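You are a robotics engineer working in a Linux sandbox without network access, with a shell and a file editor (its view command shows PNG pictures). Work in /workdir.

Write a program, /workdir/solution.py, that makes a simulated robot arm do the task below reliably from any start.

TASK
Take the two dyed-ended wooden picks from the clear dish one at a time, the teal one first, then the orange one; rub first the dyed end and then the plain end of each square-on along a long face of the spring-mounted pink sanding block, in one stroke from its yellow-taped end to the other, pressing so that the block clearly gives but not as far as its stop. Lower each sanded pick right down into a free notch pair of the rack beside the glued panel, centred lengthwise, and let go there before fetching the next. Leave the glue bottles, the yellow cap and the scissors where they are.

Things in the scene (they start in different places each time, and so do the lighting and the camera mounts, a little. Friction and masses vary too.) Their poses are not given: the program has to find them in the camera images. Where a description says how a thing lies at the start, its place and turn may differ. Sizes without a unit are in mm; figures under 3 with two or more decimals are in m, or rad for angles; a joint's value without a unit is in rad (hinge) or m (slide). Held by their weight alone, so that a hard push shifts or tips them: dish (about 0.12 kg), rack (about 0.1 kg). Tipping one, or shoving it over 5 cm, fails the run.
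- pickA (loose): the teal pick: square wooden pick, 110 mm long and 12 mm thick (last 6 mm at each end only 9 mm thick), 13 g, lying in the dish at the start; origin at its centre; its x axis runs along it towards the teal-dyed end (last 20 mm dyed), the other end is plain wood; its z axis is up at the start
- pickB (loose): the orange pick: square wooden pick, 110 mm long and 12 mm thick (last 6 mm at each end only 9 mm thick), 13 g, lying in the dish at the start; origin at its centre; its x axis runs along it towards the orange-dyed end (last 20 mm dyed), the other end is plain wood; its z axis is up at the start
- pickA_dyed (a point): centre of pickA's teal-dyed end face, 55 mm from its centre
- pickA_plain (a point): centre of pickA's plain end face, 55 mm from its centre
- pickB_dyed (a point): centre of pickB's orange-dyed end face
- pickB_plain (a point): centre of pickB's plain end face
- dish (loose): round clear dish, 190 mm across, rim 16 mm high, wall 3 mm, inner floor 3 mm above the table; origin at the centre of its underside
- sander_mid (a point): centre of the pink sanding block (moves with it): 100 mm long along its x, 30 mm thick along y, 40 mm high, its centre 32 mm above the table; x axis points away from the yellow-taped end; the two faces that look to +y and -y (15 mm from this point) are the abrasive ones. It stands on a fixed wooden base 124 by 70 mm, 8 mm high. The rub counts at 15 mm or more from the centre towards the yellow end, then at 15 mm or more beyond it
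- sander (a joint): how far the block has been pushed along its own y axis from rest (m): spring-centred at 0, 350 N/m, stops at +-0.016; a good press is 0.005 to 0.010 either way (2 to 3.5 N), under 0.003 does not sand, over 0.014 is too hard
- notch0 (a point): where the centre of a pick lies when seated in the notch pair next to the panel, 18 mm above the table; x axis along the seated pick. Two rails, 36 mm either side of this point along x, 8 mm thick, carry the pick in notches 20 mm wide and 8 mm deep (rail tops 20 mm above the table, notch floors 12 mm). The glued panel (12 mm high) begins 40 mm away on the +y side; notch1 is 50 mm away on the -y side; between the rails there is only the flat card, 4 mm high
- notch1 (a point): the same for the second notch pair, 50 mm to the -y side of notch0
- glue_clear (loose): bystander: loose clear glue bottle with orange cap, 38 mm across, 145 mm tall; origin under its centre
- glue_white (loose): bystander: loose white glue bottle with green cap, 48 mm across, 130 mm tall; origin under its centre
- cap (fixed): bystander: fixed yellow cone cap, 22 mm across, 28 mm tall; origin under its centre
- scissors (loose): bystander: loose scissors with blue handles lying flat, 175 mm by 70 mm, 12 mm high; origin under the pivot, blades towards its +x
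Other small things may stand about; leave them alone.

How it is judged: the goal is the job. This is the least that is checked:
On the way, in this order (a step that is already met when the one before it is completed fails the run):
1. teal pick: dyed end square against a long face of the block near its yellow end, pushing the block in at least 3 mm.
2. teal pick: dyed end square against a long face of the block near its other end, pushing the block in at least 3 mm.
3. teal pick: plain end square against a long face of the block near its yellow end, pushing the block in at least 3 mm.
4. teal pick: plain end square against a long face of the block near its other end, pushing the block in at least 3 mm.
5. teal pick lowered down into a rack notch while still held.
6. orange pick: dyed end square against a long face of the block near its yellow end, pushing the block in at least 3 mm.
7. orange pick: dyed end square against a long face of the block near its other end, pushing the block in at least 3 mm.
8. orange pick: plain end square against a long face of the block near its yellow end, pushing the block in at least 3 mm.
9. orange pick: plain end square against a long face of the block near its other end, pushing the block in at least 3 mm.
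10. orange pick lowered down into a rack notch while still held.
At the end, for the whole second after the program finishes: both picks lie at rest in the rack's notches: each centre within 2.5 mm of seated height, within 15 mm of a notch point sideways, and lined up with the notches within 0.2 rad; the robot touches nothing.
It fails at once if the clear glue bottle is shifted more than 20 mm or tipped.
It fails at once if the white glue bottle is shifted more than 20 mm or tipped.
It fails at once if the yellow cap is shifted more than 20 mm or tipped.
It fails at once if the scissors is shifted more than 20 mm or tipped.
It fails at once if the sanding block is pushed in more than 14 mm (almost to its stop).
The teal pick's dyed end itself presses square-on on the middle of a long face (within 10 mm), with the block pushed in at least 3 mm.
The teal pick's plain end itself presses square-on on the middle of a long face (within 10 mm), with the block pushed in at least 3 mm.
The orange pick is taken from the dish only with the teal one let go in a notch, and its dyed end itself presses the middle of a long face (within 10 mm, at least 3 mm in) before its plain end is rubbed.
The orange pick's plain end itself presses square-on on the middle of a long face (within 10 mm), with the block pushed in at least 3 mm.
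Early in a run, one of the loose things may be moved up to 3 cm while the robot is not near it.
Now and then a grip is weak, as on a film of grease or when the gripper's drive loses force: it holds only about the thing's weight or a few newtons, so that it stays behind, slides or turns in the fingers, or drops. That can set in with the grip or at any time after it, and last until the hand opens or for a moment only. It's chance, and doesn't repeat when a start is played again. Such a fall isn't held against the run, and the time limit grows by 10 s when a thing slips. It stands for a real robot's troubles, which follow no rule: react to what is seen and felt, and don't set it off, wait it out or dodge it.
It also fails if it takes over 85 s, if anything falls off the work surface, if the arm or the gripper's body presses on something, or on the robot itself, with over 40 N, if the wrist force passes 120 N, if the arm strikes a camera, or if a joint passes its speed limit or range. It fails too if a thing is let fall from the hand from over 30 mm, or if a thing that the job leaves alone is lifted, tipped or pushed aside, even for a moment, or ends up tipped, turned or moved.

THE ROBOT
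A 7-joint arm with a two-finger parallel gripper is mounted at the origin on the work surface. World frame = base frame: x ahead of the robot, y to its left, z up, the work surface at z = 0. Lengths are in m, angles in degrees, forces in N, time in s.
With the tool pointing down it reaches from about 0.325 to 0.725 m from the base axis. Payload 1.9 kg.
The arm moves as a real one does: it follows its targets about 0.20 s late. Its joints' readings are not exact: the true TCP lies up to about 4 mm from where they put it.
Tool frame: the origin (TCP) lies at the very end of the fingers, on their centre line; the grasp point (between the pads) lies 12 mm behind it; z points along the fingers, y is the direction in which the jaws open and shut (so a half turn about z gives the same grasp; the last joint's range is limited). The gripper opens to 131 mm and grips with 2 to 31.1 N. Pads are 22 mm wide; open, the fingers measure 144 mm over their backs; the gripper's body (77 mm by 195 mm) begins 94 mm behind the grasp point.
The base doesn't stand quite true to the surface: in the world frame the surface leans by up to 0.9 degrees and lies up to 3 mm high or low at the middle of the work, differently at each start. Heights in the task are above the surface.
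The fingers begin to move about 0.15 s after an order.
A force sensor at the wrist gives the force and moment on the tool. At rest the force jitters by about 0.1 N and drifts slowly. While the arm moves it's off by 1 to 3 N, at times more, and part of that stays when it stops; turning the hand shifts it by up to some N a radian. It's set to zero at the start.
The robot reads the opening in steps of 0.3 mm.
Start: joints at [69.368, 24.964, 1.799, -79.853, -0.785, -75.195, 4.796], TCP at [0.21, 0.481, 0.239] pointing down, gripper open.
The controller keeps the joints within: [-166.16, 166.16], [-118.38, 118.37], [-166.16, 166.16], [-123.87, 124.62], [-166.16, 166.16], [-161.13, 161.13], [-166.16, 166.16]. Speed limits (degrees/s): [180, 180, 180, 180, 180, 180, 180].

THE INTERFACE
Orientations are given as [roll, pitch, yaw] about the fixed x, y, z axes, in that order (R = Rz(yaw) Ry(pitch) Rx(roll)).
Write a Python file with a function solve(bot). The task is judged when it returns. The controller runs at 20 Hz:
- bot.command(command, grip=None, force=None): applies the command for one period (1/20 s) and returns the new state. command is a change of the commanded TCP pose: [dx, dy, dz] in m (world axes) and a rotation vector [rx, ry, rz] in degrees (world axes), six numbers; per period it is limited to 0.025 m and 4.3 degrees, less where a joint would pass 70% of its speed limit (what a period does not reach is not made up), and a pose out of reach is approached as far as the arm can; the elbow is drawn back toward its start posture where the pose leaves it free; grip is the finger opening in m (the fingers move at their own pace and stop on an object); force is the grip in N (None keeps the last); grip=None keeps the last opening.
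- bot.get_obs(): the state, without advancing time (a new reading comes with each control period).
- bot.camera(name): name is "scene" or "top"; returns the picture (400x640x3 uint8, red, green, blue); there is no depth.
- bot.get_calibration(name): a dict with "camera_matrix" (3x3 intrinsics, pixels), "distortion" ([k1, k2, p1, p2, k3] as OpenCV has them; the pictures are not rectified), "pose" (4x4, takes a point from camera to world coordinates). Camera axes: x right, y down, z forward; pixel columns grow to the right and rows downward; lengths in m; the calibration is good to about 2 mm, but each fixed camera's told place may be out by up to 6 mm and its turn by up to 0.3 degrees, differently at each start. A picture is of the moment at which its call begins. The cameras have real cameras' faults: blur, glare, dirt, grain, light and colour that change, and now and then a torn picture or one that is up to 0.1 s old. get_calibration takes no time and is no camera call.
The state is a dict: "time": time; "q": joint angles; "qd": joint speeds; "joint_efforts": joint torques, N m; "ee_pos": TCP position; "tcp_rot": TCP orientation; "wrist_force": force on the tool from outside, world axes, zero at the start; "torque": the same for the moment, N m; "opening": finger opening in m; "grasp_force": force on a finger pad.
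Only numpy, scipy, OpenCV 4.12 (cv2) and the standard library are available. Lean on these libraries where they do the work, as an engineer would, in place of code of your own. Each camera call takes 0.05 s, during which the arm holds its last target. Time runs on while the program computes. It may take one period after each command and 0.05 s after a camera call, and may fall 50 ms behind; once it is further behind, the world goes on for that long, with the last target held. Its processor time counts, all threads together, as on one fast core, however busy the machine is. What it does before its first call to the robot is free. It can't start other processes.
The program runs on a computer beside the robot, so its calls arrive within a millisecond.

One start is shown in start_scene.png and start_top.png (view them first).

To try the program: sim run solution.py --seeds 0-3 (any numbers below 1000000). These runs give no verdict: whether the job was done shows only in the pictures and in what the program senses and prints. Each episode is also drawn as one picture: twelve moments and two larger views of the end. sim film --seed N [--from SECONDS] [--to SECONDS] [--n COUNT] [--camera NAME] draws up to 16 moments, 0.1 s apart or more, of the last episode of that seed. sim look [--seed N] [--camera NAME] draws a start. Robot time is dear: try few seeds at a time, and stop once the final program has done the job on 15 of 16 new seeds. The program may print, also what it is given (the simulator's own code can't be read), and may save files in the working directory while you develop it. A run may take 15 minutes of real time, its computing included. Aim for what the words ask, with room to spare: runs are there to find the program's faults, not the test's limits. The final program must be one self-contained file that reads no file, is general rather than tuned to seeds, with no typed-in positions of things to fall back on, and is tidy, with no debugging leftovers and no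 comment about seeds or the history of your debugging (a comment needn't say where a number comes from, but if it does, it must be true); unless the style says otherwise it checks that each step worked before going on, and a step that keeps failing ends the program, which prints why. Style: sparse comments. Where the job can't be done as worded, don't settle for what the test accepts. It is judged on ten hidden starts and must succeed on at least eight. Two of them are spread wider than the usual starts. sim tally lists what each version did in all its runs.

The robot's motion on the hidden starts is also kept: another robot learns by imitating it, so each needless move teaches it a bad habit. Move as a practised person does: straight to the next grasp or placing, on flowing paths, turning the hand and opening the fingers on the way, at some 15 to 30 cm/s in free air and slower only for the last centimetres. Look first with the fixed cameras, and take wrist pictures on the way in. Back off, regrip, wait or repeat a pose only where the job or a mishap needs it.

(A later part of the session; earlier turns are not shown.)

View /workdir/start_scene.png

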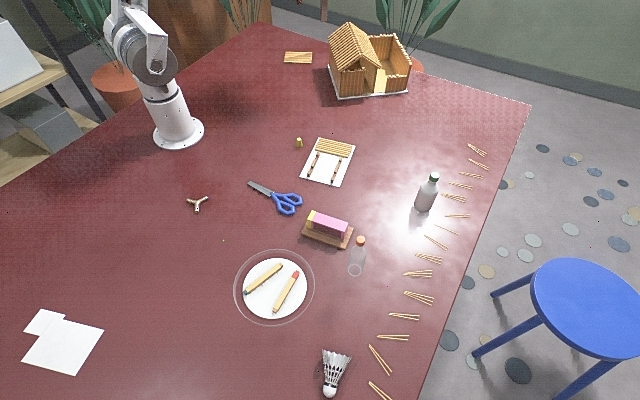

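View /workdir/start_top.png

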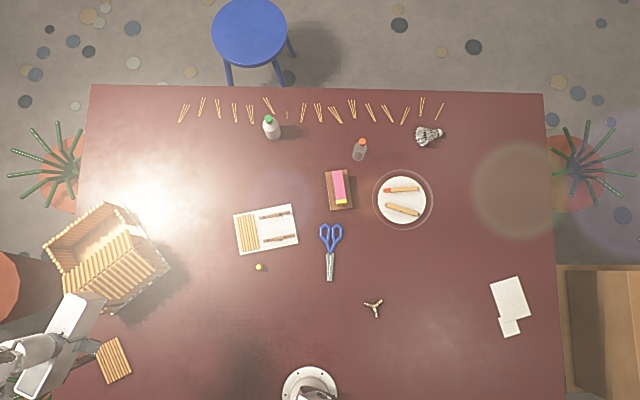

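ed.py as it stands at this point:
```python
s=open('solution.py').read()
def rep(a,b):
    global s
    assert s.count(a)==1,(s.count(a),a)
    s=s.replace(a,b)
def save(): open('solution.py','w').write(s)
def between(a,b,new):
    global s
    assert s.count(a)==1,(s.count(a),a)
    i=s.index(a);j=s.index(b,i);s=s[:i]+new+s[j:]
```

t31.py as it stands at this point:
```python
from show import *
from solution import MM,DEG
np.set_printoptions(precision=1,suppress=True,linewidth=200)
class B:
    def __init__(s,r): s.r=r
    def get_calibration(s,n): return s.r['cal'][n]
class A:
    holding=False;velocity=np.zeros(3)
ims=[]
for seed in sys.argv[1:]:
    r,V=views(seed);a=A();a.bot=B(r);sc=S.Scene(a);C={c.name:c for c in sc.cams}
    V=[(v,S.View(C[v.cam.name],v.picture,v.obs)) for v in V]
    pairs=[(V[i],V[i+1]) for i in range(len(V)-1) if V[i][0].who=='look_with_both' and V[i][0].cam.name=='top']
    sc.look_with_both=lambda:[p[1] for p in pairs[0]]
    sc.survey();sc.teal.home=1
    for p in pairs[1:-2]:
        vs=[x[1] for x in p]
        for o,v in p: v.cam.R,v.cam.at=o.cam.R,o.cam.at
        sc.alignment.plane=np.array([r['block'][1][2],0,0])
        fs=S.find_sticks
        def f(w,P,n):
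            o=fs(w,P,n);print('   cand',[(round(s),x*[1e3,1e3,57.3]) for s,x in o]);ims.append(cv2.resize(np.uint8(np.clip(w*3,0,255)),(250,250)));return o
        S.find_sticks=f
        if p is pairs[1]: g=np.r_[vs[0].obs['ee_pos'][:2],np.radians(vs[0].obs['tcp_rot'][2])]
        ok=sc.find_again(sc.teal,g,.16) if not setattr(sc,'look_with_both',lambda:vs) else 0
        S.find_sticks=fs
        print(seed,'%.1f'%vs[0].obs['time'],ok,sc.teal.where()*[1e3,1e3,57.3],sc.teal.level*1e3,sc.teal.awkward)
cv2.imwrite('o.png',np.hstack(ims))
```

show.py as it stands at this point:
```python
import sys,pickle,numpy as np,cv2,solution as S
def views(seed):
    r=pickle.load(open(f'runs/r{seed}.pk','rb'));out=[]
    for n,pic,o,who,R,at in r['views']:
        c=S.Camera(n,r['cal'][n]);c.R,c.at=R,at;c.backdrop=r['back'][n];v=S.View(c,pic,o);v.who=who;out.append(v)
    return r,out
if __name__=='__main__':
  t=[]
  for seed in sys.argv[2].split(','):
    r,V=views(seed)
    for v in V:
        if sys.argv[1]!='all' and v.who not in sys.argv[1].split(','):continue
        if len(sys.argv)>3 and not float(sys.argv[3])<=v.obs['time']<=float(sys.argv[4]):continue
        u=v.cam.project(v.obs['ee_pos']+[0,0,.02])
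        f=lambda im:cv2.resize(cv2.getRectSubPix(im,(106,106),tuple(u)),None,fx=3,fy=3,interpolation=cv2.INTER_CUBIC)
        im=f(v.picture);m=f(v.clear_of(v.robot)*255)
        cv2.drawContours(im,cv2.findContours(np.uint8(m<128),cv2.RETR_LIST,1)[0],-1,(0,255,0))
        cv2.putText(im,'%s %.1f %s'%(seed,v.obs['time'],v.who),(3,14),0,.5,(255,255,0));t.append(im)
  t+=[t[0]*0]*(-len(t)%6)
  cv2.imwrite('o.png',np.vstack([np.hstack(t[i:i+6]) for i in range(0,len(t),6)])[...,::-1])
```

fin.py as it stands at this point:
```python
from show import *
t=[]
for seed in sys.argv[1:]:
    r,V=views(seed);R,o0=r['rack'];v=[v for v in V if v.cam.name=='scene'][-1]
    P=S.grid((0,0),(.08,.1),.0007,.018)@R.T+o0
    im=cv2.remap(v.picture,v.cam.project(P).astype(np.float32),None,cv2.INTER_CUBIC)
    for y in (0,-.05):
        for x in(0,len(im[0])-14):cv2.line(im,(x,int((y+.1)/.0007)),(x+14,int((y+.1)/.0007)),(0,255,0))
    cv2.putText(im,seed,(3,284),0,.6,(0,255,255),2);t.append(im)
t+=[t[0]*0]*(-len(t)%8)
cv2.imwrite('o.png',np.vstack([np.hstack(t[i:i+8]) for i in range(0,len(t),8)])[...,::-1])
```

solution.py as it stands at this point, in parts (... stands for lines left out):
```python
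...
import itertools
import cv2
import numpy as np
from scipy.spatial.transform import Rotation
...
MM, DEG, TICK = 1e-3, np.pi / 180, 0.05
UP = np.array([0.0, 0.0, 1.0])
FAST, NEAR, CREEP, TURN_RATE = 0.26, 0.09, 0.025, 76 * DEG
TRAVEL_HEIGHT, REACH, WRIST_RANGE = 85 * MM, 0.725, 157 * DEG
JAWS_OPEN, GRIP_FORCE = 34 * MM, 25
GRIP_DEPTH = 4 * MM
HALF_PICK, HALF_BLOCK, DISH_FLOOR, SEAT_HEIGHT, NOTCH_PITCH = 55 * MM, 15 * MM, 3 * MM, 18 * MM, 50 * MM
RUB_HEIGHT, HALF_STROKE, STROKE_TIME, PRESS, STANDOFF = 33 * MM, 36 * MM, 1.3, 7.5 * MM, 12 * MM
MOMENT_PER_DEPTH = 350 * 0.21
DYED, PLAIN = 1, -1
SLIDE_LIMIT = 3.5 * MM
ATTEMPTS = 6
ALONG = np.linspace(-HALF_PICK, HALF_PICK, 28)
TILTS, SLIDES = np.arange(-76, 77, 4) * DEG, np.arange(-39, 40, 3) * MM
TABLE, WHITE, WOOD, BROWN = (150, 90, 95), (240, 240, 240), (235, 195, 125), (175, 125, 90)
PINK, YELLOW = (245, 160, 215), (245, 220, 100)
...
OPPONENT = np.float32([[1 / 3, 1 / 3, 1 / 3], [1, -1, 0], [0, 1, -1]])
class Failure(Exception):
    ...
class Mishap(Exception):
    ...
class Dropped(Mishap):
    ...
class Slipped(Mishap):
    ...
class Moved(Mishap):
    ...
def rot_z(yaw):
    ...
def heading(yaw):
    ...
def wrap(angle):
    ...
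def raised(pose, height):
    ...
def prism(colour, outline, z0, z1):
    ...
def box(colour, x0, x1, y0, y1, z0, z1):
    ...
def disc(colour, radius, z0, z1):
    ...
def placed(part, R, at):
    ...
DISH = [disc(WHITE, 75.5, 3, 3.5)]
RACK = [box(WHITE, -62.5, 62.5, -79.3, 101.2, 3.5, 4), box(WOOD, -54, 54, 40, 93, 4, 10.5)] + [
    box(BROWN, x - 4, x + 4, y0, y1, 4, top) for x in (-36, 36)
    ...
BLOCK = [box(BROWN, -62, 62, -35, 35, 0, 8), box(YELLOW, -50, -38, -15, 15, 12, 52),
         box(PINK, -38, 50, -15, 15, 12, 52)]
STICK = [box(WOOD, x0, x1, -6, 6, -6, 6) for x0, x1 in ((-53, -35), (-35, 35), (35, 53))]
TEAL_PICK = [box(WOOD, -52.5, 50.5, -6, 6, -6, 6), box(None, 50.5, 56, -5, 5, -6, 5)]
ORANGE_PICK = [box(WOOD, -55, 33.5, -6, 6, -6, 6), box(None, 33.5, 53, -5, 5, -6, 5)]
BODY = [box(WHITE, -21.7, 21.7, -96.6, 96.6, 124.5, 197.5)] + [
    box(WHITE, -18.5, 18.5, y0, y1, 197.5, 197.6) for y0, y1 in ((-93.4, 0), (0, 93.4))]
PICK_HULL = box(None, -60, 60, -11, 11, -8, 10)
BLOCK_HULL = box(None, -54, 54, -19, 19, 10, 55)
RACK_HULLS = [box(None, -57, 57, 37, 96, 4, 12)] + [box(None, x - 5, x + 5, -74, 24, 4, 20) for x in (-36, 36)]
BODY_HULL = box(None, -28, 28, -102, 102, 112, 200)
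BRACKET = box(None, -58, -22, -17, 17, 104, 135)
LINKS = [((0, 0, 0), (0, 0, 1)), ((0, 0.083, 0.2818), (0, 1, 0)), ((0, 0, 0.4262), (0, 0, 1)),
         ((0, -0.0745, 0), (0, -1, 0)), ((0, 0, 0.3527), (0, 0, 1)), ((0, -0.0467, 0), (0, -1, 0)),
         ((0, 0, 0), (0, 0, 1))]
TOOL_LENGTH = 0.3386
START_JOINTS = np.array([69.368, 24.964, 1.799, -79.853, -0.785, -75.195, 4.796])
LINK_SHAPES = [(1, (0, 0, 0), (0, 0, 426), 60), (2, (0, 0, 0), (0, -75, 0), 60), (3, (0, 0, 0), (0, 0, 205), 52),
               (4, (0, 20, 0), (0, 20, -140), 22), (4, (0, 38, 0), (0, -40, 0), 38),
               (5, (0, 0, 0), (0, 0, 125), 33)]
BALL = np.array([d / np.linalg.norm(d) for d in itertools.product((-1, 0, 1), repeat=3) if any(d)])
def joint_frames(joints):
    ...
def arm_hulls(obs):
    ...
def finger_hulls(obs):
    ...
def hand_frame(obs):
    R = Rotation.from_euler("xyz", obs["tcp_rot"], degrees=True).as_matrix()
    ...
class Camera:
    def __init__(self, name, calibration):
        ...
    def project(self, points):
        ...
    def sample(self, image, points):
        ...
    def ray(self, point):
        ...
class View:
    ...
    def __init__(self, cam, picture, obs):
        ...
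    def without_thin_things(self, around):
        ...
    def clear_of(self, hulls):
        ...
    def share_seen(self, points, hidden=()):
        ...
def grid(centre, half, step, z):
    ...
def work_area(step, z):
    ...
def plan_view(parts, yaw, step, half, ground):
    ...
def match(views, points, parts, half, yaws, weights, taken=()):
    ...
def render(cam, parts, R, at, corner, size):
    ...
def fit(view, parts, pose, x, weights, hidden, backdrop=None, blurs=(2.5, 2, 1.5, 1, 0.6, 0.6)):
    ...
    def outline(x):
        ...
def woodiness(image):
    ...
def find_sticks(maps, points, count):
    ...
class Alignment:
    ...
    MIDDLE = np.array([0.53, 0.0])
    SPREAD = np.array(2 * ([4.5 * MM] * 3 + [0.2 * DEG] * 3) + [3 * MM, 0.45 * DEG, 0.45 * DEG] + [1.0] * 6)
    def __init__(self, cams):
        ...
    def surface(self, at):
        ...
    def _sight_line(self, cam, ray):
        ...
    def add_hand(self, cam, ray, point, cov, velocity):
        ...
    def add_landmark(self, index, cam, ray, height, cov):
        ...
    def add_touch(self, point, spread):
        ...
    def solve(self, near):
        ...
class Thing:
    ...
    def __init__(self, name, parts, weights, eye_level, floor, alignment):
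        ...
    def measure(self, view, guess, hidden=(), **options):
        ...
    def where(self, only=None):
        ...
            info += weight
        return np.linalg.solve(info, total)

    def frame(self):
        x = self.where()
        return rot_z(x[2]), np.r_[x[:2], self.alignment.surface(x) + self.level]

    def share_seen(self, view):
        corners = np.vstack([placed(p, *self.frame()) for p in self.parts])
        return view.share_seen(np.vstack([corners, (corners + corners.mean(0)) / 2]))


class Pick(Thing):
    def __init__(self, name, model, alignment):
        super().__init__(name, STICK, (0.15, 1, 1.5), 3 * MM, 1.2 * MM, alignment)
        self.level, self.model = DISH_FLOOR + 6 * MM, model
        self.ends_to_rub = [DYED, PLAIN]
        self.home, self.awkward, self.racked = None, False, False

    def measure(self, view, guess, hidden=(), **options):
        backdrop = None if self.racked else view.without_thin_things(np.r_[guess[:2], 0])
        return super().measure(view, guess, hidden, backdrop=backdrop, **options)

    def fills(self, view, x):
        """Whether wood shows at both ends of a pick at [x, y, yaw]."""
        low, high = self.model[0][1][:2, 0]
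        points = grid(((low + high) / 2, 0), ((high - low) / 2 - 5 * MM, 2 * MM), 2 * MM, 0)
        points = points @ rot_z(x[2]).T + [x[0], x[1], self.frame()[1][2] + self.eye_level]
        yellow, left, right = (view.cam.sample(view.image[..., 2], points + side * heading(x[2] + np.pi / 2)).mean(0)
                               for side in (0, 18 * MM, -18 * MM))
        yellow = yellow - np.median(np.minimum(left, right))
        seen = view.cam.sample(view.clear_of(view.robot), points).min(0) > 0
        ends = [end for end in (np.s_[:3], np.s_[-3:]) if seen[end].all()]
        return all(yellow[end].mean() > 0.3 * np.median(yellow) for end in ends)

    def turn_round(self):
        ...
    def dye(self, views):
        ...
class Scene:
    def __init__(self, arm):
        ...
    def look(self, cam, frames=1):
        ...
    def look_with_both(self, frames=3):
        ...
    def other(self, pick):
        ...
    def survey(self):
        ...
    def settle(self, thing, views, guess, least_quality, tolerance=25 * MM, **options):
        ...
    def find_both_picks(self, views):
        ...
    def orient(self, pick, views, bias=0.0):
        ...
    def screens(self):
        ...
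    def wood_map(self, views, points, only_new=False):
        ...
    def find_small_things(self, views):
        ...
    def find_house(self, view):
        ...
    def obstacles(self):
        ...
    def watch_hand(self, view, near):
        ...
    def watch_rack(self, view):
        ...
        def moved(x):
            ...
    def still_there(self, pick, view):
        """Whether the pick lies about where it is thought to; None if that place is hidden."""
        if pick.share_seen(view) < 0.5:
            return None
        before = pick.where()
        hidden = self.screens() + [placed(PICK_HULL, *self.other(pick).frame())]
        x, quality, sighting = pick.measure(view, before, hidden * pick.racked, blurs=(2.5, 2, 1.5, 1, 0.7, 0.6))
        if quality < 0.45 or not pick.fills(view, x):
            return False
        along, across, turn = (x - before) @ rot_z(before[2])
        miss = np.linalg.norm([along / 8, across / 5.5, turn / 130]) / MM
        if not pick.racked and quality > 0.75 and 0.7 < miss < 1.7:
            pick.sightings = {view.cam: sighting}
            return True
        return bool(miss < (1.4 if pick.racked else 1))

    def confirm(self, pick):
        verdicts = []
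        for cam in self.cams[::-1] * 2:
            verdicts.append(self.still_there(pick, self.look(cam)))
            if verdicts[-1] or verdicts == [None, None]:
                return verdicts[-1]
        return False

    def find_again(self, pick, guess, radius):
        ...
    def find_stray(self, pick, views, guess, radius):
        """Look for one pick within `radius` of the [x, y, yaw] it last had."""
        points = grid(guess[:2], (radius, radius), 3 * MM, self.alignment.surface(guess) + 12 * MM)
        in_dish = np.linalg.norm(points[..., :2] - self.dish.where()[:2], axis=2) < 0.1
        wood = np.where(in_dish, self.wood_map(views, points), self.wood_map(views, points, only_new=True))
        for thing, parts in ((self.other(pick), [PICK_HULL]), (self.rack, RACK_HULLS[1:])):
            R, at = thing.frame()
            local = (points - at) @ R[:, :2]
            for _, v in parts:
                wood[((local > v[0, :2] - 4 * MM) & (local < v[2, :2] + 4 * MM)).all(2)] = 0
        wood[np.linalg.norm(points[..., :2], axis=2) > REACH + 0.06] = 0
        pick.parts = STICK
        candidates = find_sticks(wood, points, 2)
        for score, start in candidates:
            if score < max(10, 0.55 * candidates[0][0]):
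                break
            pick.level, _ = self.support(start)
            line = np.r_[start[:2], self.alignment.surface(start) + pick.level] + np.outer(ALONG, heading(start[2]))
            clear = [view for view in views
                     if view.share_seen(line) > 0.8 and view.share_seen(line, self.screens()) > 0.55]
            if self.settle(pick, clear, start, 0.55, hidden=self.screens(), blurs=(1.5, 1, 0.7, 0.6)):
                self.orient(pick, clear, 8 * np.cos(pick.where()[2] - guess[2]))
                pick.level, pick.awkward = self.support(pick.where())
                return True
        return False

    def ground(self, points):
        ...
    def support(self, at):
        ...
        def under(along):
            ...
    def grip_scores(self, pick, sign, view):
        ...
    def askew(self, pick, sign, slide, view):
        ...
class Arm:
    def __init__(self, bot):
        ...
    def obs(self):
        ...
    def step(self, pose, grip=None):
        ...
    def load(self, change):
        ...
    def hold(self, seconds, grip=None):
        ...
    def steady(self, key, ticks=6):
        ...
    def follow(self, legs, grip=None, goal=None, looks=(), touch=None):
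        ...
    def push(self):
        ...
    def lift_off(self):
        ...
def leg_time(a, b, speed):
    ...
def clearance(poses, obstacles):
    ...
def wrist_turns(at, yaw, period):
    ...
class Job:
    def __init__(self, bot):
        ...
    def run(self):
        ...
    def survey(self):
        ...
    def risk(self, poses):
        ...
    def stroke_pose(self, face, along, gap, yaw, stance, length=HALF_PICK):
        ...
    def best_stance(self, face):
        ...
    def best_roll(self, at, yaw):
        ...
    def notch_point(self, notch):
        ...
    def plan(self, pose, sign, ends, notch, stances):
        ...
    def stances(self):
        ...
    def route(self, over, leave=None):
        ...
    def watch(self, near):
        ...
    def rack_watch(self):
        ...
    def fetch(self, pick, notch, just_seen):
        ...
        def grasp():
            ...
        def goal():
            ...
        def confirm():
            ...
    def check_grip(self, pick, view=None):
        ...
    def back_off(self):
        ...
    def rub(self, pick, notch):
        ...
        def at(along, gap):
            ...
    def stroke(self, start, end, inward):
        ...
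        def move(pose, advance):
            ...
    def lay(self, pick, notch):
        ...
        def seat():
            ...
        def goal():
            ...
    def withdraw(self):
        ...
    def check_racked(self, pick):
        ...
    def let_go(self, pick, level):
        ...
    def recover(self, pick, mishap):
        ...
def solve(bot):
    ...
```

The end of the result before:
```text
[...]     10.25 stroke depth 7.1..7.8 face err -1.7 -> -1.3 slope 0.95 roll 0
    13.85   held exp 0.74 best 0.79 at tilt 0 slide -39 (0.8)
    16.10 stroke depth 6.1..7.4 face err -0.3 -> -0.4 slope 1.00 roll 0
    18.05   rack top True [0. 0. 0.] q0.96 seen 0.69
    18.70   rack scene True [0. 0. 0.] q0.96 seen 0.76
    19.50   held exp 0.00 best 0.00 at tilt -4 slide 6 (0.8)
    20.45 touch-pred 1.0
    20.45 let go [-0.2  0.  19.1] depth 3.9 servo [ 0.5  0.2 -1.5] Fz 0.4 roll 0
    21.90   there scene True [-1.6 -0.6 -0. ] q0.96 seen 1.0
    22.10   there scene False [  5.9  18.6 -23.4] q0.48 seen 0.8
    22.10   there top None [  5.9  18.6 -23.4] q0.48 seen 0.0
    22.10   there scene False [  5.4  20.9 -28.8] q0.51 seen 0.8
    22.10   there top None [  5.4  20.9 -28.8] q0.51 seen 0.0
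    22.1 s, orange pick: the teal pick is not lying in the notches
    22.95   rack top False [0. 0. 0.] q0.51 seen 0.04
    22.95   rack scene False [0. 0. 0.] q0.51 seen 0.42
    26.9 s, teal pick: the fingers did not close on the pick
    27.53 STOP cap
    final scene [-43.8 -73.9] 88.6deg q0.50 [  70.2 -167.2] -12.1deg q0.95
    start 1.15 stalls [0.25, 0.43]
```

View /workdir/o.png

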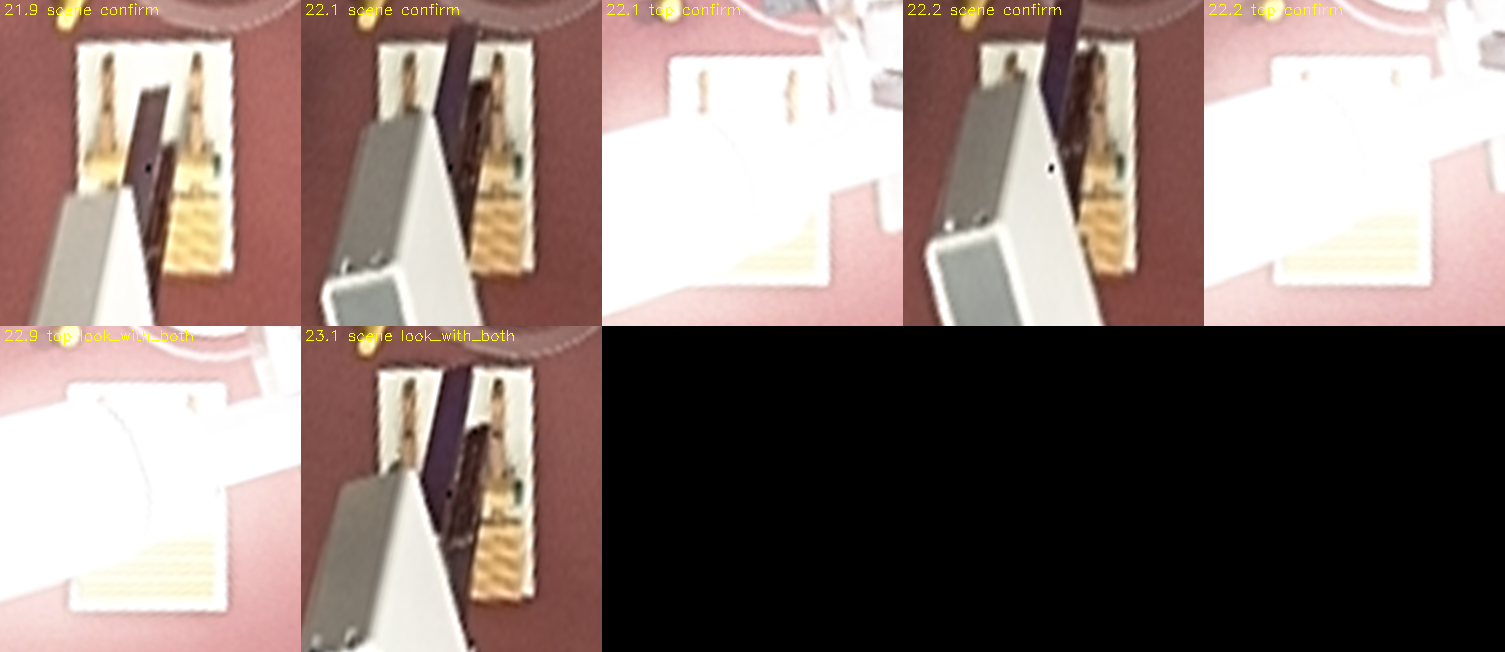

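```bash
cd /workdir; python3 - <<'E'
import cv2,glob,numpy as np
t=[]
for s in (2001,2002,2004,2009,2011,2013):
    im=cv2.imread(sorted(glob.glob(f'pics/film_*_{s}.png'))[-1])[675:,600:]
    c=cv2.resize(im[220:420,90:340],None,fx=2.4,fy=2.4,interpolation=cv2.INTER_CUBIC);cv2.putText(c,str(s),(4,20),0,.7,(0,255,255),2);t.append(c)
cv2.imwrite('o.png',np.vstack([np.hstack(t[i:i+3]) for i in range(0,6,3)]))
E
sim film --seed 2004 --from 3.8 --to 9 --n 12
```

View /workdir/o.png

View /workdir/pics/part_0_2004.png

```text
picture: /workdir/pics/part_1_2004.png
```

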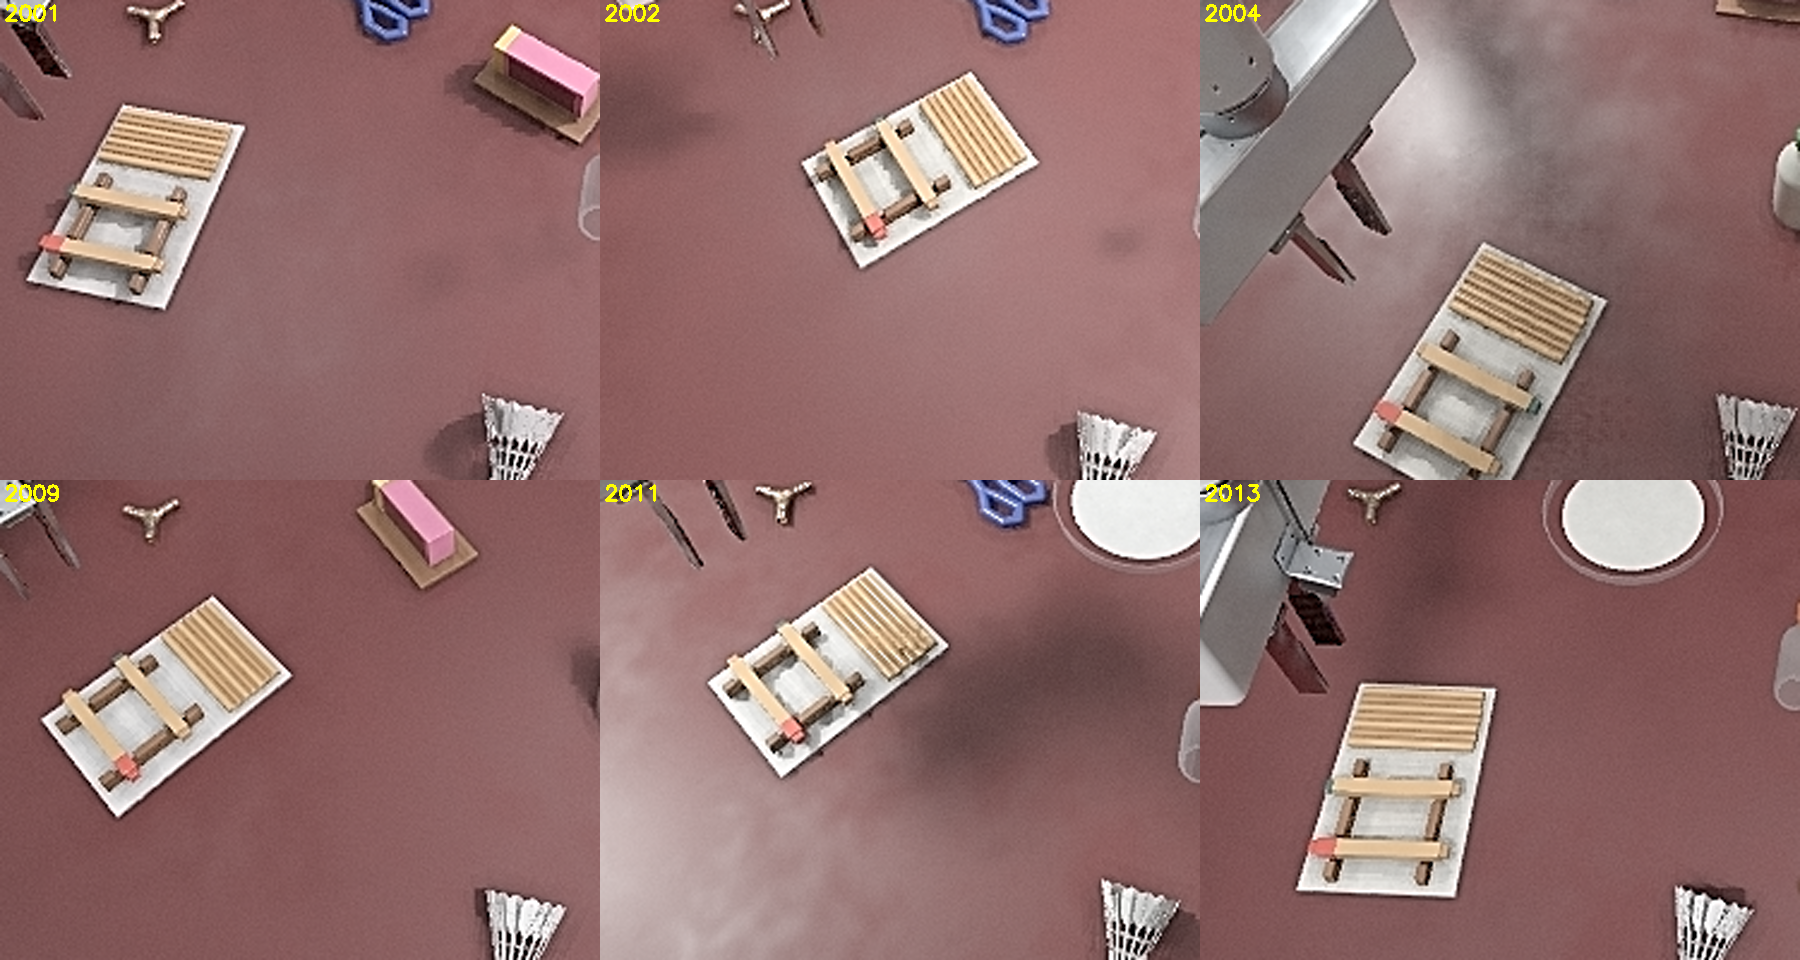

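```text
The path /workdir/pics/part_0_2004.png does not exist. Please provide a valid path.
```

View /workdir/pics/part_1_2004.png

```bash
cd /workdir; export OMP_NUM_THREADS=1; python3 - <<'E'
from ed import *
rep('''    def fills(self, view, x):
''','''    def share_seen(self, view):
        R, at = self.frame()
        return view.share_seen(grid((0, 0), (HALF_PICK, 10 * MM), 5 * MM, 0) @ R.T + at)

    def fills(self, view, x):
''')
between('''        """Whether the pick lies about where it is thought to;''','''    def confirm(self, pick):''','''        """Whether the pick lies about where it is thought to; None if too much of it is hidden to tell."""
        share = pick.share_seen(view)
        if share < 0.5:
            return None
        gone = False if share > (0.95 if pick.racked else 0.7) else None
        before = pick.where()
        hidden = self.screens() + [placed(PICK_HULL, *self.other(pick).frame())]
        x, quality, sighting = pick.measure(view, before, hidden * pick.racked, blurs=(2.5, 2, 1.5, 1, 0.7, 0.6))
        if quality < 0.45 or not pick.fills(view, x):
            return gone
        along, across, turn = (x - before) @ rot_z(before[2])
        miss = np.linalg.norm([along / 8, across / 5.5, turn / 130]) / MM
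        if not pick.racked and quality > 0.75 and 0.7 < miss < 1.7:
            pick.sightings = {view.cam: sighting}
            return True
        return True if miss < (1.4 if pick.racked else 1) else gone

''')
rep('''                return verdicts[-1]
        return False
''','''                return verdicts[-1]
        return False if verdicts.count(False) > 1 else None
''')
rep('''        points = grid(guess[:2], (radius, radius), 3 * MM, self.alignment.surface(guess) + 12 * MM)
''','''        z = self.alignment.surface(guess) + 12 * MM
        if max(view.share_seen(grid(guess[:2], (0.05, 0.05), 0.01, z)) for view in views) < 0.65:
            return False
        points = grid(guess[:2], (radius, radius), 3 * MM, z)
''')
save()
E
python3 t31.py 14 13 15 20 3 12 2014| grep -v cand
cat > t33.py <<'E'
from show import *
import glob,os,re,collections
class B:
    def __init__(s,r): s.r=r
    def get_calibration(s,n): return s.r['cal'][n]
class A: holding=False
tot=collections.Counter()
for f in sorted(glob.glob('runs/r*.pk'),key=os.path.getmtime)[-40:]:
    seed=re.findall(r'\d+',f)[0]
    try: r,V=views(seed)
    except Exception: continue
    lets=[e for e in r['ev'] if e[0]=='letgo']
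    R,o=r['rack'];a=A();a.bot=B(r);out=[]
    for e in lets:
        loc=(e[2]-o)@R
        if abs(loc[0])>.02 or not -.07<loc[1]<.02: continue
        k=int(loc[1]<-.025)
        vs=[v for v in V if v.who=='confirm' and e[1]<v.obs['time']<e[1]+4]
        for v in vs[(0 if k else 1):]:
            sc=S.Scene(a);sc.alignment.plane=np.r_[o[2],0,0]
            for th,(RR,oo) in ((sc.rack,r['rack']),(sc.block,r['block']),(sc.teal,(R,o+R@[0,0,.018])),(sc.orange,(R,o+R@[0,-.05,.018]))):
                if isinstance(th,S.Pick): th.level=.018;th.racked=True;th.parts=S.STICK
                p=np.r_[oo[:2],o[2]+th.level+th.eye_level];th.sightings={v.cam:(v.cam.ray(p),np.arctan2(RR[1,0],RR[0,0]),np.eye(3)*1e-6)}
            p=(sc.teal,sc.orange)[k];res=sc.still_there(p,v);out.append((k,v.cam.name,res,round(p.share_seen(v),2)));tot[k,res]+=1
    if any(x[2] is not True for x in out):print(seed,out)
print(tot)
E
python3 t33.py
```

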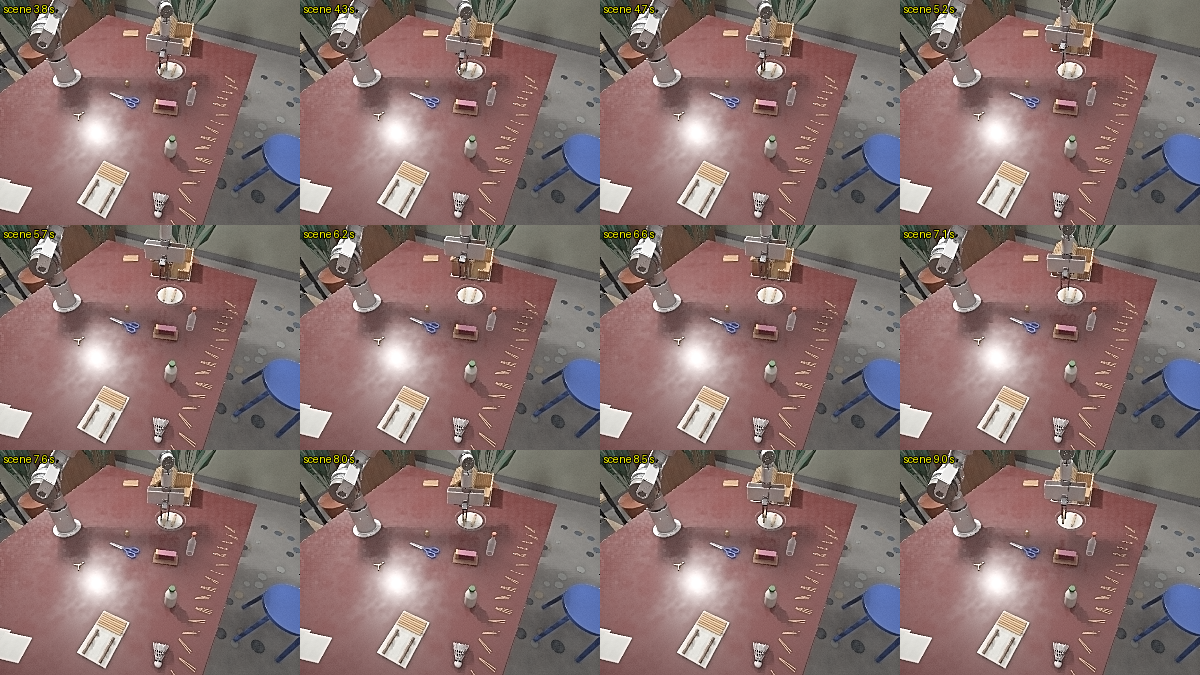

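```text
14 17.7 True [598.7 116.  232.1] 15.6875 True
14 24.9 True [590.2 168.4 320.8] 14.0 True
14 43.3 True [564.2 -18.6 195.2] 18.000000000000004 True
13 10.9 True [390.4 362.1 112.6] 6.0 True
13 12.9 True [386.6 373.9 293.1] 6.0 True
13 20.6 False [386.1 373.7 293.1] 6.0 True
15 31.3 True [ 449.4 -413.6  126. ] 6.0 True
15 39.5 False [ 449.6 -413.7  126.1] 6.0 True
20 24.5 True [471.4 134.6 335.2] 6.0 False
3 8.5 True [453.  -75.8  68.2] 6.0 False
12 31.4 True [521.5 271.7 277.8] 6.0 True
12 42.4 False [521.6 271.7 277.8] 6.0 True
11 [(0, 'top', None, np.float64(0.0)), (0, 'scene', True, np.float64(0.8)), (0, 'top', None, np.float64(0.0)), (0, 'scene', True, np.float64(1.0)), (1, 'scene', True, np.float64(0.86))]
0 [(0, 'top', None, np.float64(0.13)), (0, 'scene', True, np.float64(1.0)), (1, 'scene', True, np.float64(0.77))]
5 [(0, 'scene', None, np.float64(0.1)), (1, 'scene', False, np.float64(1.0))]
7 [(0, 'top', None, np.float64(0.0)), (0, 'scene', True, np.float64(1.0)), (0, 'top', True, np.float64(1.0)), (1, 'scene', True, np.float64(0.58)), (1, 'top', None, np.float64(0.0))]
10 [(0, 'top', None, np.float64(0.03)), (0, 'scene', True, np.float64(1.0)), (0, 'top', True, np.float64(1.0)), (1, 'scene', True, np.float64(0.63)), (1, 'top', None, np.float64(0.12))]
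9 [(0, 'scene', True, np.float64(1.0)), (1, 'scene', False, np.float64(1.0))]
16 [(0, 'scene', False, np.float64(1.0)), (1, 'scene', True, np.float64(1.0))]
6 [(0, 'scene', False, np.float64(1.0)), (0, 'top', True, np.float64(1.0)), (1, 'scene', False, np.float64(1.0))]
24 [(0, 'scene', True, np.float64(1.0)), (1, 'scene', False, np.float64(1.0))]
31 [(0, 'scene', True, np.float64(1.0)), (1, 'scene', False, np.float64(1.0))]
39 [(0, 'scene', True, np.float64(0.93)), (1, 'scene', False, np.float64(1.0))]
41 [(0, 'scene', None, np.float64(0.45)), (0, 'top', None, np.float64(0.0)), (1, 'scene', True, np.float64(1.0)), (1, 'top', None, np.float64(0.35))]
45 [(0, 'scene', True, np.float64(1.0)), (1, 'scene', False, np.float64(1.0))]
51 [(0, 'scene', False, np.float64(1.0)), (1, 'scene', True, np.float64(1.0))]
3 [(0, 'scene', True, np.float64(1.0)), (1, 'scene', False, np.float64(1.0))]
19 [(0, 'scene', False, np.float64(1.0)), (1, 'scene', False, np.float64(1.0))]
13 [(0, 'scene', True, np.float64(1.0)), (1, 'scene', False, np.float64(1.0))]
20 [(0, 'top', False, np.float64(1.0)), (0, 'scene', False, np.float64(1.0)), (1, 'scene', True, np.float64(1.0))]
14 [(0, 'scene', True, np.float64(0.89)), (1, 'scene', False, np.float64(1.0))]
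2014 [(0, 'scene', None, np.float64(0.29)), (0, 'top', None, np.float64(0.0)), (0, 'scene', None, np.float64(0.28)), (0, 'top', None, np.float64(0.0))]
Counter({(0, True): 22, (1, True): 13, (0, None): 12, (1, False): 11, (0, False): 6, (1, None): 3})
```

```bash
cd /workdir; export OMP_NUM_THREADS=1; python3 - <<'E'
from ed import *
rep("for thing, parts in ((self.other(pick), [PICK_HULL]), (self.rack, RACK_HULLS[1:])):","for thing, parts in ((self.other(pick), [PICK_HULL]), (self.rack, RACK_HULLS[1:]), (self.block, BLOCK[:1])):")
save()
t=open('t33.py').read().replace("th.parts=S.STICK","th.parts=th.model").replace("res=sc.still_there(p,v);","res=sc.still_there(p,v);p.turn_round();r2=sc.still_there(p,v);res=res or r2;")
open('t33.py','w').write(t)
E
python3 t31.py 14 13 15 20 3 12 | grep -v cand; python3 t33.py | grep 'False\|Counter'; awk 'length>120' solution.py
```

```text
14 17.7 True [588.8 104.4 232.7] 14.859375000000002 True
14 24.9 False [589.3 103.8 232.7] 14.859375000000002 True
14 43.3 True [564.2 -18.6 195.2] 18.000000000000004 True
13 10.9 True [390.4 362.1 112.6] 6.0 True
13 12.9 True [386.6 373.9 293.1] 6.0 True
13 20.6 False [386.1 373.7 293.1] 6.0 True
15 31.3 True [ 449.5 -413.8  126. ] 6.0 True
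15 39.5 False [ 449.7 -414.   126. ] 6.0 True
20 24.5 True [471.4 134.6 335.2] 6.0 False
3 8.5 True [453.  -75.8  68.2] 6.0 False
12 31.4 True [521.5 271.7  97.9] 6.0 True
12 42.4 False [521.6 271.6  97.9] 6.0 True
22 [(0, 'scene', True, np.float64(1.0)), (1, 'scene', False, np.float64(1.0))]
Counter({(0, True): 28, (1, True): 23, (0, None): 12, (1, None): 3, (1, False): 1})
```

```bash
cd /workdir; export OMP_NUM_THREADS=1; python3 - <<'E'
import solution as S,numpy as np
np.set_printoptions(precision=1,suppress=True)
_f=S.fit
def fit(v,parts,pose,x,*a,**k):
    r=_f(v,parts,pose,x,*a,**k);print('fit',v.obs['time'],((r[0]-x)@S.rot_z(x[2]))*[1e3,1e3,57.3],'%.2f'%r[2]);return r
S.fit=fit
exec(open('t33.py').read().replace("sorted(glob.glob('runs/r*.pk'),key=os.path.getmtime)[-40:]","['runs/r22.pk']"))
E
python3 fin.py 22; python3 -c "
import cv2;im=cv2.imread('o.png')[:,:230];cv2.imwrite('o.png',cv2.resize(im,None,fx=2,fy=2))"
```

View /workdir/o.png

```text
fit 21.525 [-2.9  2.9 -2.3] 0.66
fit 21.525 [ 6.8 -2.3 -2.9] 0.65
fit 37.725 [-6.5  6.6  4.5] 0.58
fit 37.725 [19.8 -4.   4.3] 0.42
22 [(0, 'scene', True, np.float64(1.0)), (1, 'scene', False, np.float64(1.0))]
Counter({(0, True): 1, (1, False): 1})
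```

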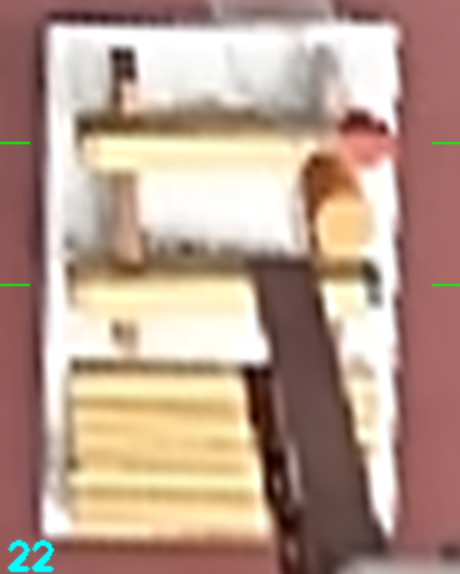

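```bash
cd /workdir; export OMP_NUM_THREADS=1; python3 - <<'E'
from ed import *
rep('''    def share_seen(self, view):
        R, at = self.frame()
        return view.share_seen(grid((0, 0), (HALF_PICK, 10 * MM), 5 * MM, 0) @ R.T + at)
''','''    def share_seen(self, view, hidden=()):
        R, at = self.frame()
        return view.share_seen(grid((0, 0), (HALF_PICK, 10 * MM), 5 * MM, 0) @ R.T + at, hidden)
''')
rep('''        share = pick.share_seen(view)
        if share < 0.5:
            return None
        gone''','''        uprights = [disc(None, radius / MM, 0, top / MM)[1] + [x, y, 0]
                    for cylinders in self.small_things.values() for x, y, radius, top in cylinders]
        share = pick.share_seen(view, uprights)
        if share < 0.5:
            return None
        gone''')
rep("miss < (1.4 if pick.racked else 1)","miss < (1.8 if pick.racked else 1)")
save()
t=open('t33.py').read().replace("p=(sc.teal,sc.orange)[k];","p=(sc.teal,sc.orange)[k];sc.small_things={0:r['obst'][r['obst'][:,3]!=.17]};")
open('t33.py','w').write(t)
E
python3 t33.py | grep 'False\|Counter'; awk 'length>120' solution.py; sim run solution.py --seeds 2014 | grep -v drawn
```

```text
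Counter({(0, True): 28, (1, True): 24, (0, None): 12, (1, None): 3})
seed 2014: ran (41.56 s, 0.81 s of it while the program computed)
  peaks (forces smoothed over 0.04 s; joint_speed as a share of its limit): {'wrist_N': 12.34, 'joint_speed': 0.51}
  printed:
    Both picks are sanded and racked.
1 run
```

```bash
cd /workdir; for r in 3000-3003 3004-3007; do sim run solution.py --seeds $r | grep -v 'drawn\|printed' | sed 's/(forces smoothed.*limit)//'; done; sim tally | tail -1
```

```text
seed 3000: ran (37.65 s, 0.85 s of it while the program computed)
  peaks : {'wrist_N': 13.63, 'joint_speed': 0.5}
    Both picks are sanded and racked.
seed 3001: ran (34.87 s, 0.87 s of it while the program computed)
  peaks : {'wrist_N': 12.43, 'joint_speed': 0.25}
    Both picks are sanded and racked.
seed 3002: ran (34.95 s, 0.85 s of it while the program computed)
  peaks : {'wrist_N': 9.27, 'joint_speed': 0.49}
    Both picks are sanded and racked.
seed 3003: ran (36.43 s, 0.88 s of it while the program computed)
  peaks : {'wrist_N': 10.87, 'joint_speed': 0.51}
    Both picks are sanded and racked.
4 run
seed 3004: ran (36.59 s, 0.89 s of it while the program computed)
  peaks : {'wrist_N': 10.03, 'joint_speed': 0.53}
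    Both picks are sanded and racked.
seed 3005: ran (36.61 s, 0.86 s of it while the program computed)
  peaks : {'wrist_N': 9.31, 'joint_speed': 0.39}
    Both picks are sanded and racked.
seed 3006: ran (36.74 s, 0.84 s of it while the program computed)
  peaks : {'wrist_N': 13.08, 'joint_speed': 0.53}
    Both picks are sanded and racked.
seed 3007: ran (38.04 s, 0.89 s of it while the program computed)
  peaks : {'wrist_N': 9.95, 'joint_speed': 0.33}
    Both picks are sanded and racked.
4 run
version 23, solution.py as it stands: 9 runs, on seeds 2014,3000-3007; peak wrist force 14 N, highest fall 0 mm, largest shift of a thing to be left alone 0 mm
```

```bash
cd /workdir; for r in 3008-3011 3012-3015; do sim run solution.py --seeds $r | grep -v 'drawn\|printed' | sed 's/(forces smoothed.*limit)//'; done; sim tally | tail -3; python3 - <<'E'
import cv2,glob,numpy as np
t=[]
for s in range(3000,3016):
    im=cv2.imread(sorted(glob.glob(f'pics/film_*_{s}.png'))[-1])[675:,600:]
    c=cv2.resize(im[110:420,110:440],None,fx=1.5,fy=1.5,interpolation=cv2.INTER_CUBIC);cv2.putText(c,str(s),(4,20),0,.7,(0,255,255),2);t.append(c)
cv2.imwrite('o.png',np.vstack([np.hstack(t[i:i+4]) for i in range(0,16,4)]))
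E
```

View /workdir/o.png

```text
seed 3008: ran (39.76 s, 0.91 s of it while the program computed)
  peaks : {'wrist_N': 10.84, 'joint_speed': 0.33}
    Both picks are sanded and racked.
seed 3009: ran (35.89 s, 0.84 s of it while the program computed)
  peaks : {'wrist_N': 8.71, 'joint_speed': 0.38}
    Both picks are sanded and racked.
seed 3010: ran (38.16 s, 0.86 s of it while the program computed)
  peaks : {'wrist_N': 13.24, 'joint_speed': 0.45}
    Both picks are sanded and racked.
seed 3011: ran (38.88 s, 0.93 s of it while the program computed)
  peaks : {'wrist_N': 9.06, 'joint_speed': 0.44}
    22.0 s, orange pick: the pick has left the fingers
    Both picks are sanded and racked.
4 run
seed 3012: ran (38.43 s, 0.92 s of it while the program computed)
  peaks : {'wrist_N': 12.8, 'joint_speed': 0.27}
    Both picks are sanded and racked.
seed 3013: ran (38.6 s, 0.8 s of it while the program computed)
  peaks : {'wrist_N': 8.67, 'joint_speed': 0.29}
    Both picks are sanded and racked.
seed 3014: ran (39.16 s, 0.81 s of it while the program computed)
  peaks : {'wrist_N': 12.96, 'joint_speed': 0.27}
    Both picks are sanded and racked.
seed 3015: ran (39.73 s, 0.83 s of it while the program computed)
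  peaks : {'wrist_N': 9.49, 'joint_speed': 0.53}
    Both picks are sanded and racked.
4 run
version 21, solution.py: 16 runs, on seeds 2000-2015; peak wrist force 16 N, highest fall 8 mm, largest shift of a thing to be left alone 0 mm
version 22, dbg.py: 1 runs, on seeds 2014; peak wrist force 16 N, highest fall 0 mm, largest shift of a thing to be left alone 0 mm
version 23, solution.py as it stands: 17 runs, on seeds 2014,3000-3015; peak wrist force 14 N, highest fall 0 mm, largest shift of a thing to be left alone 0 mm
```

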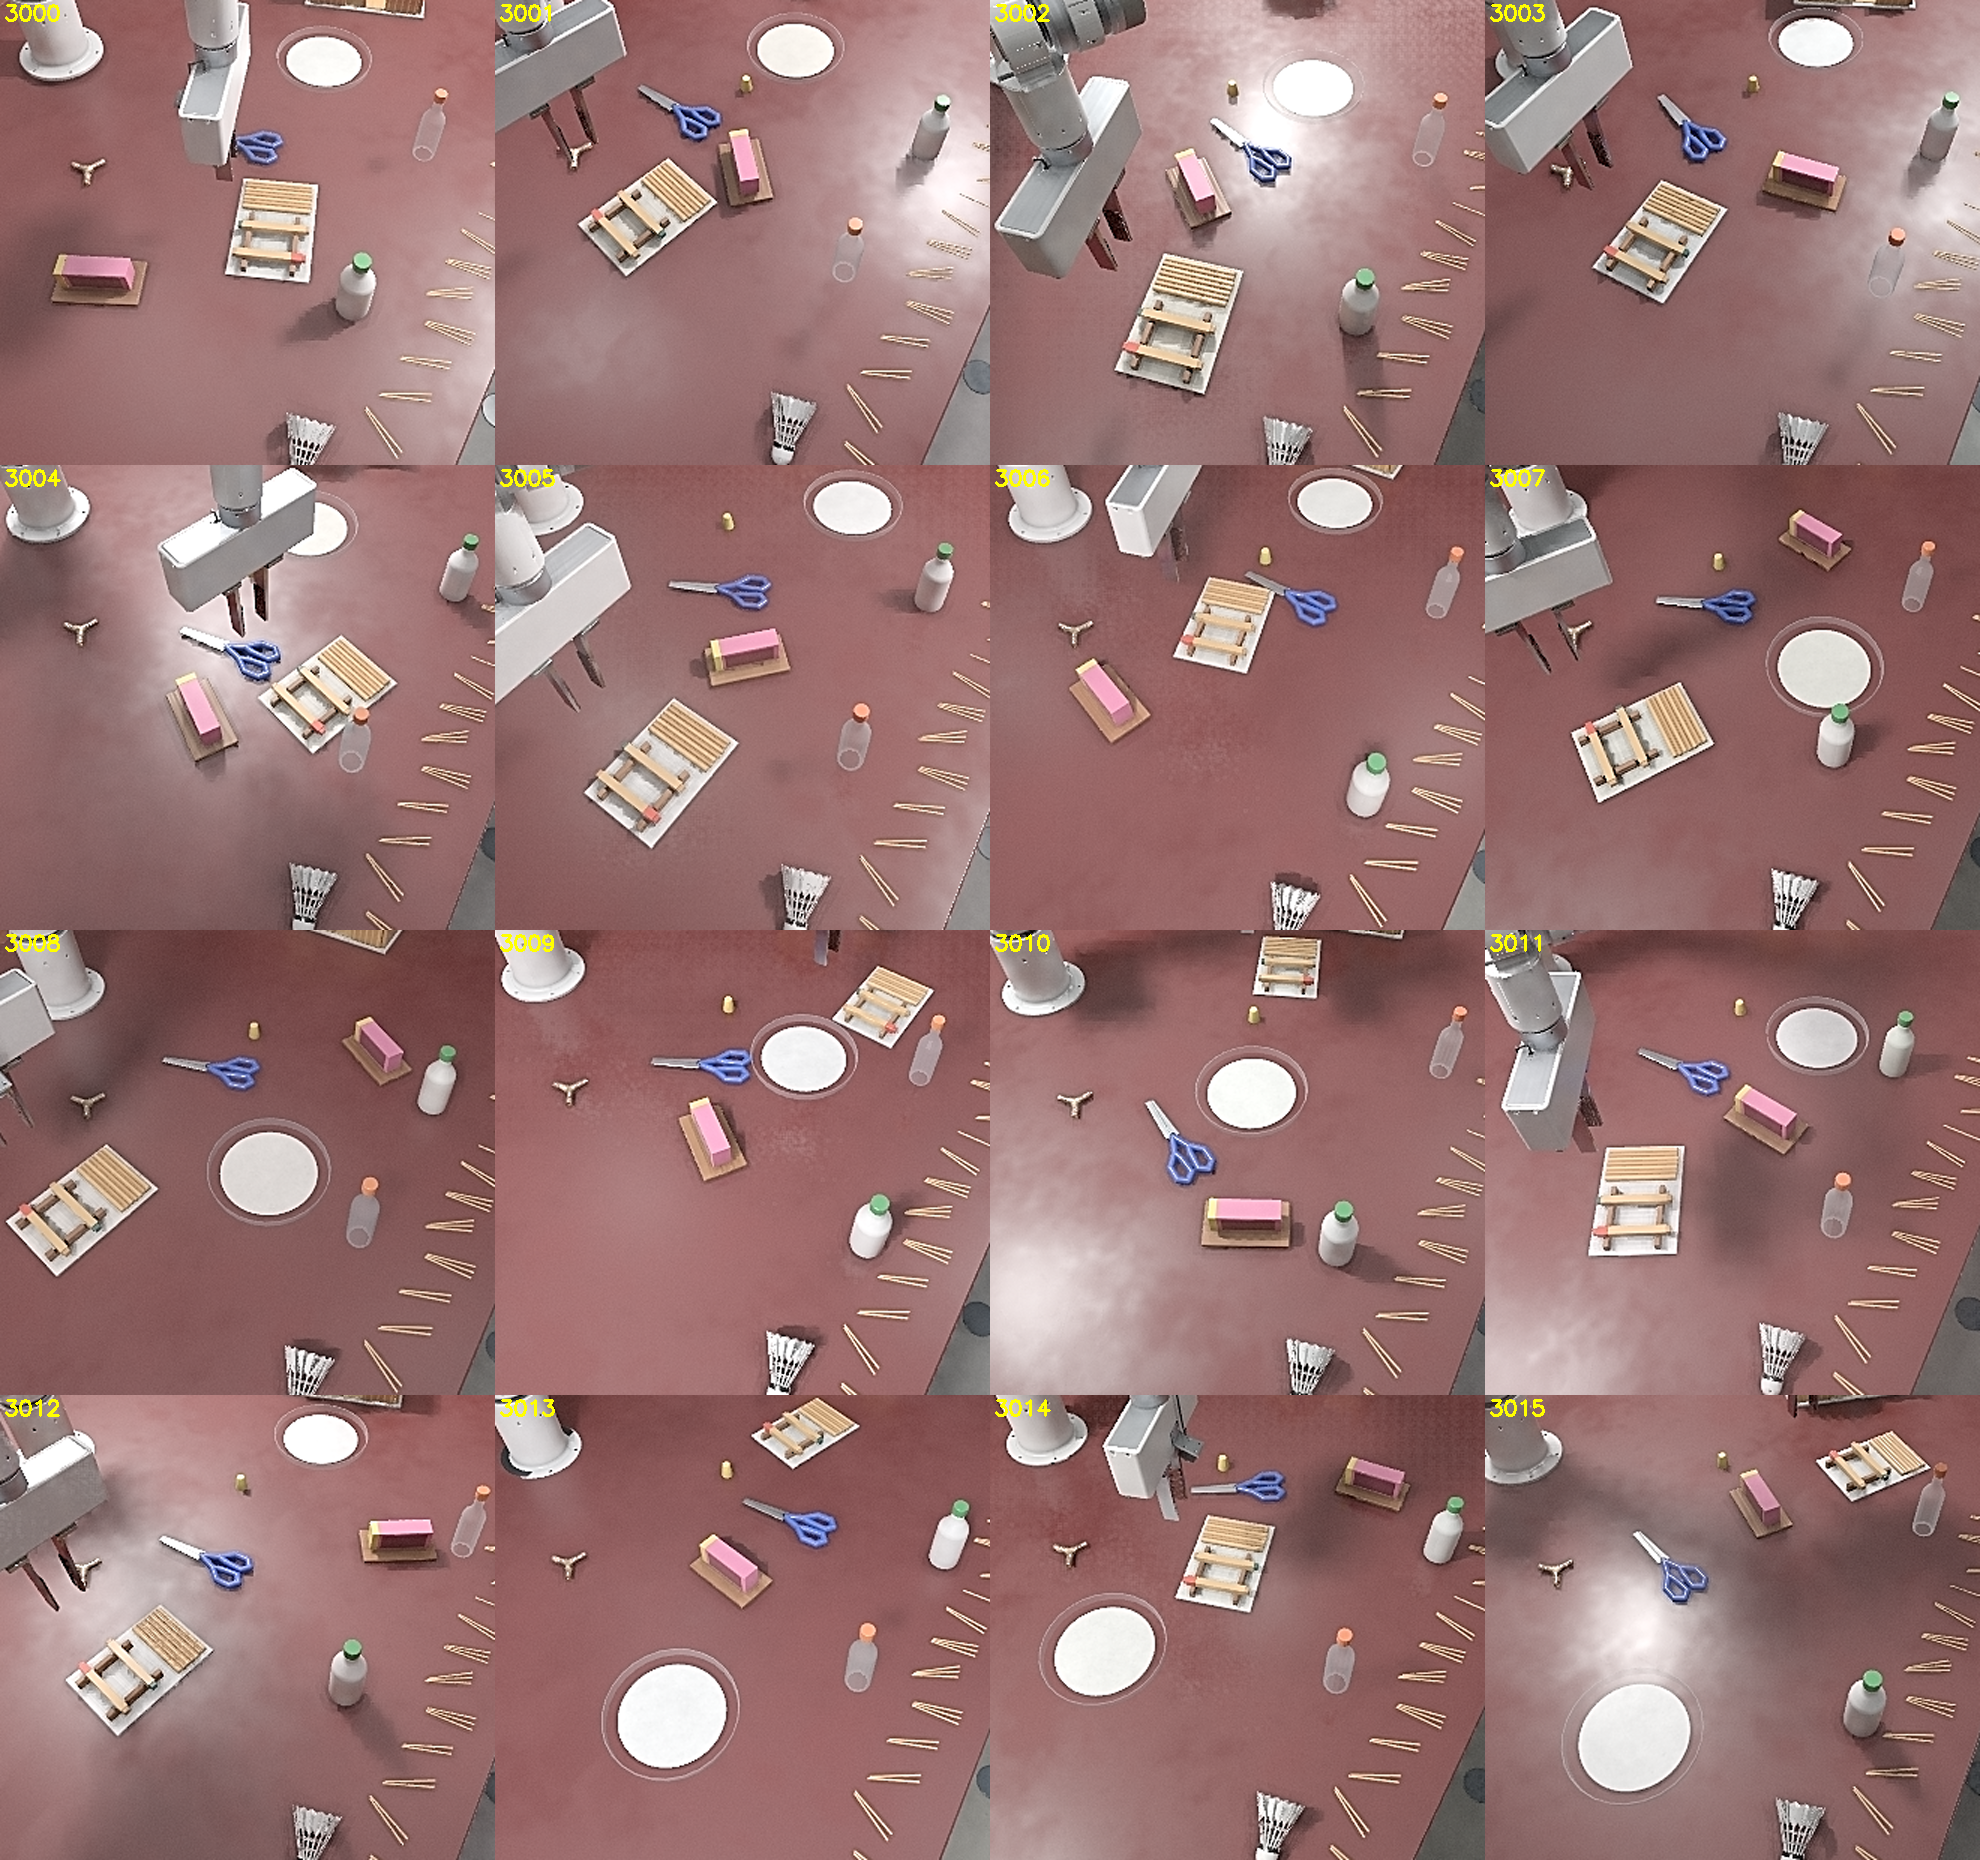

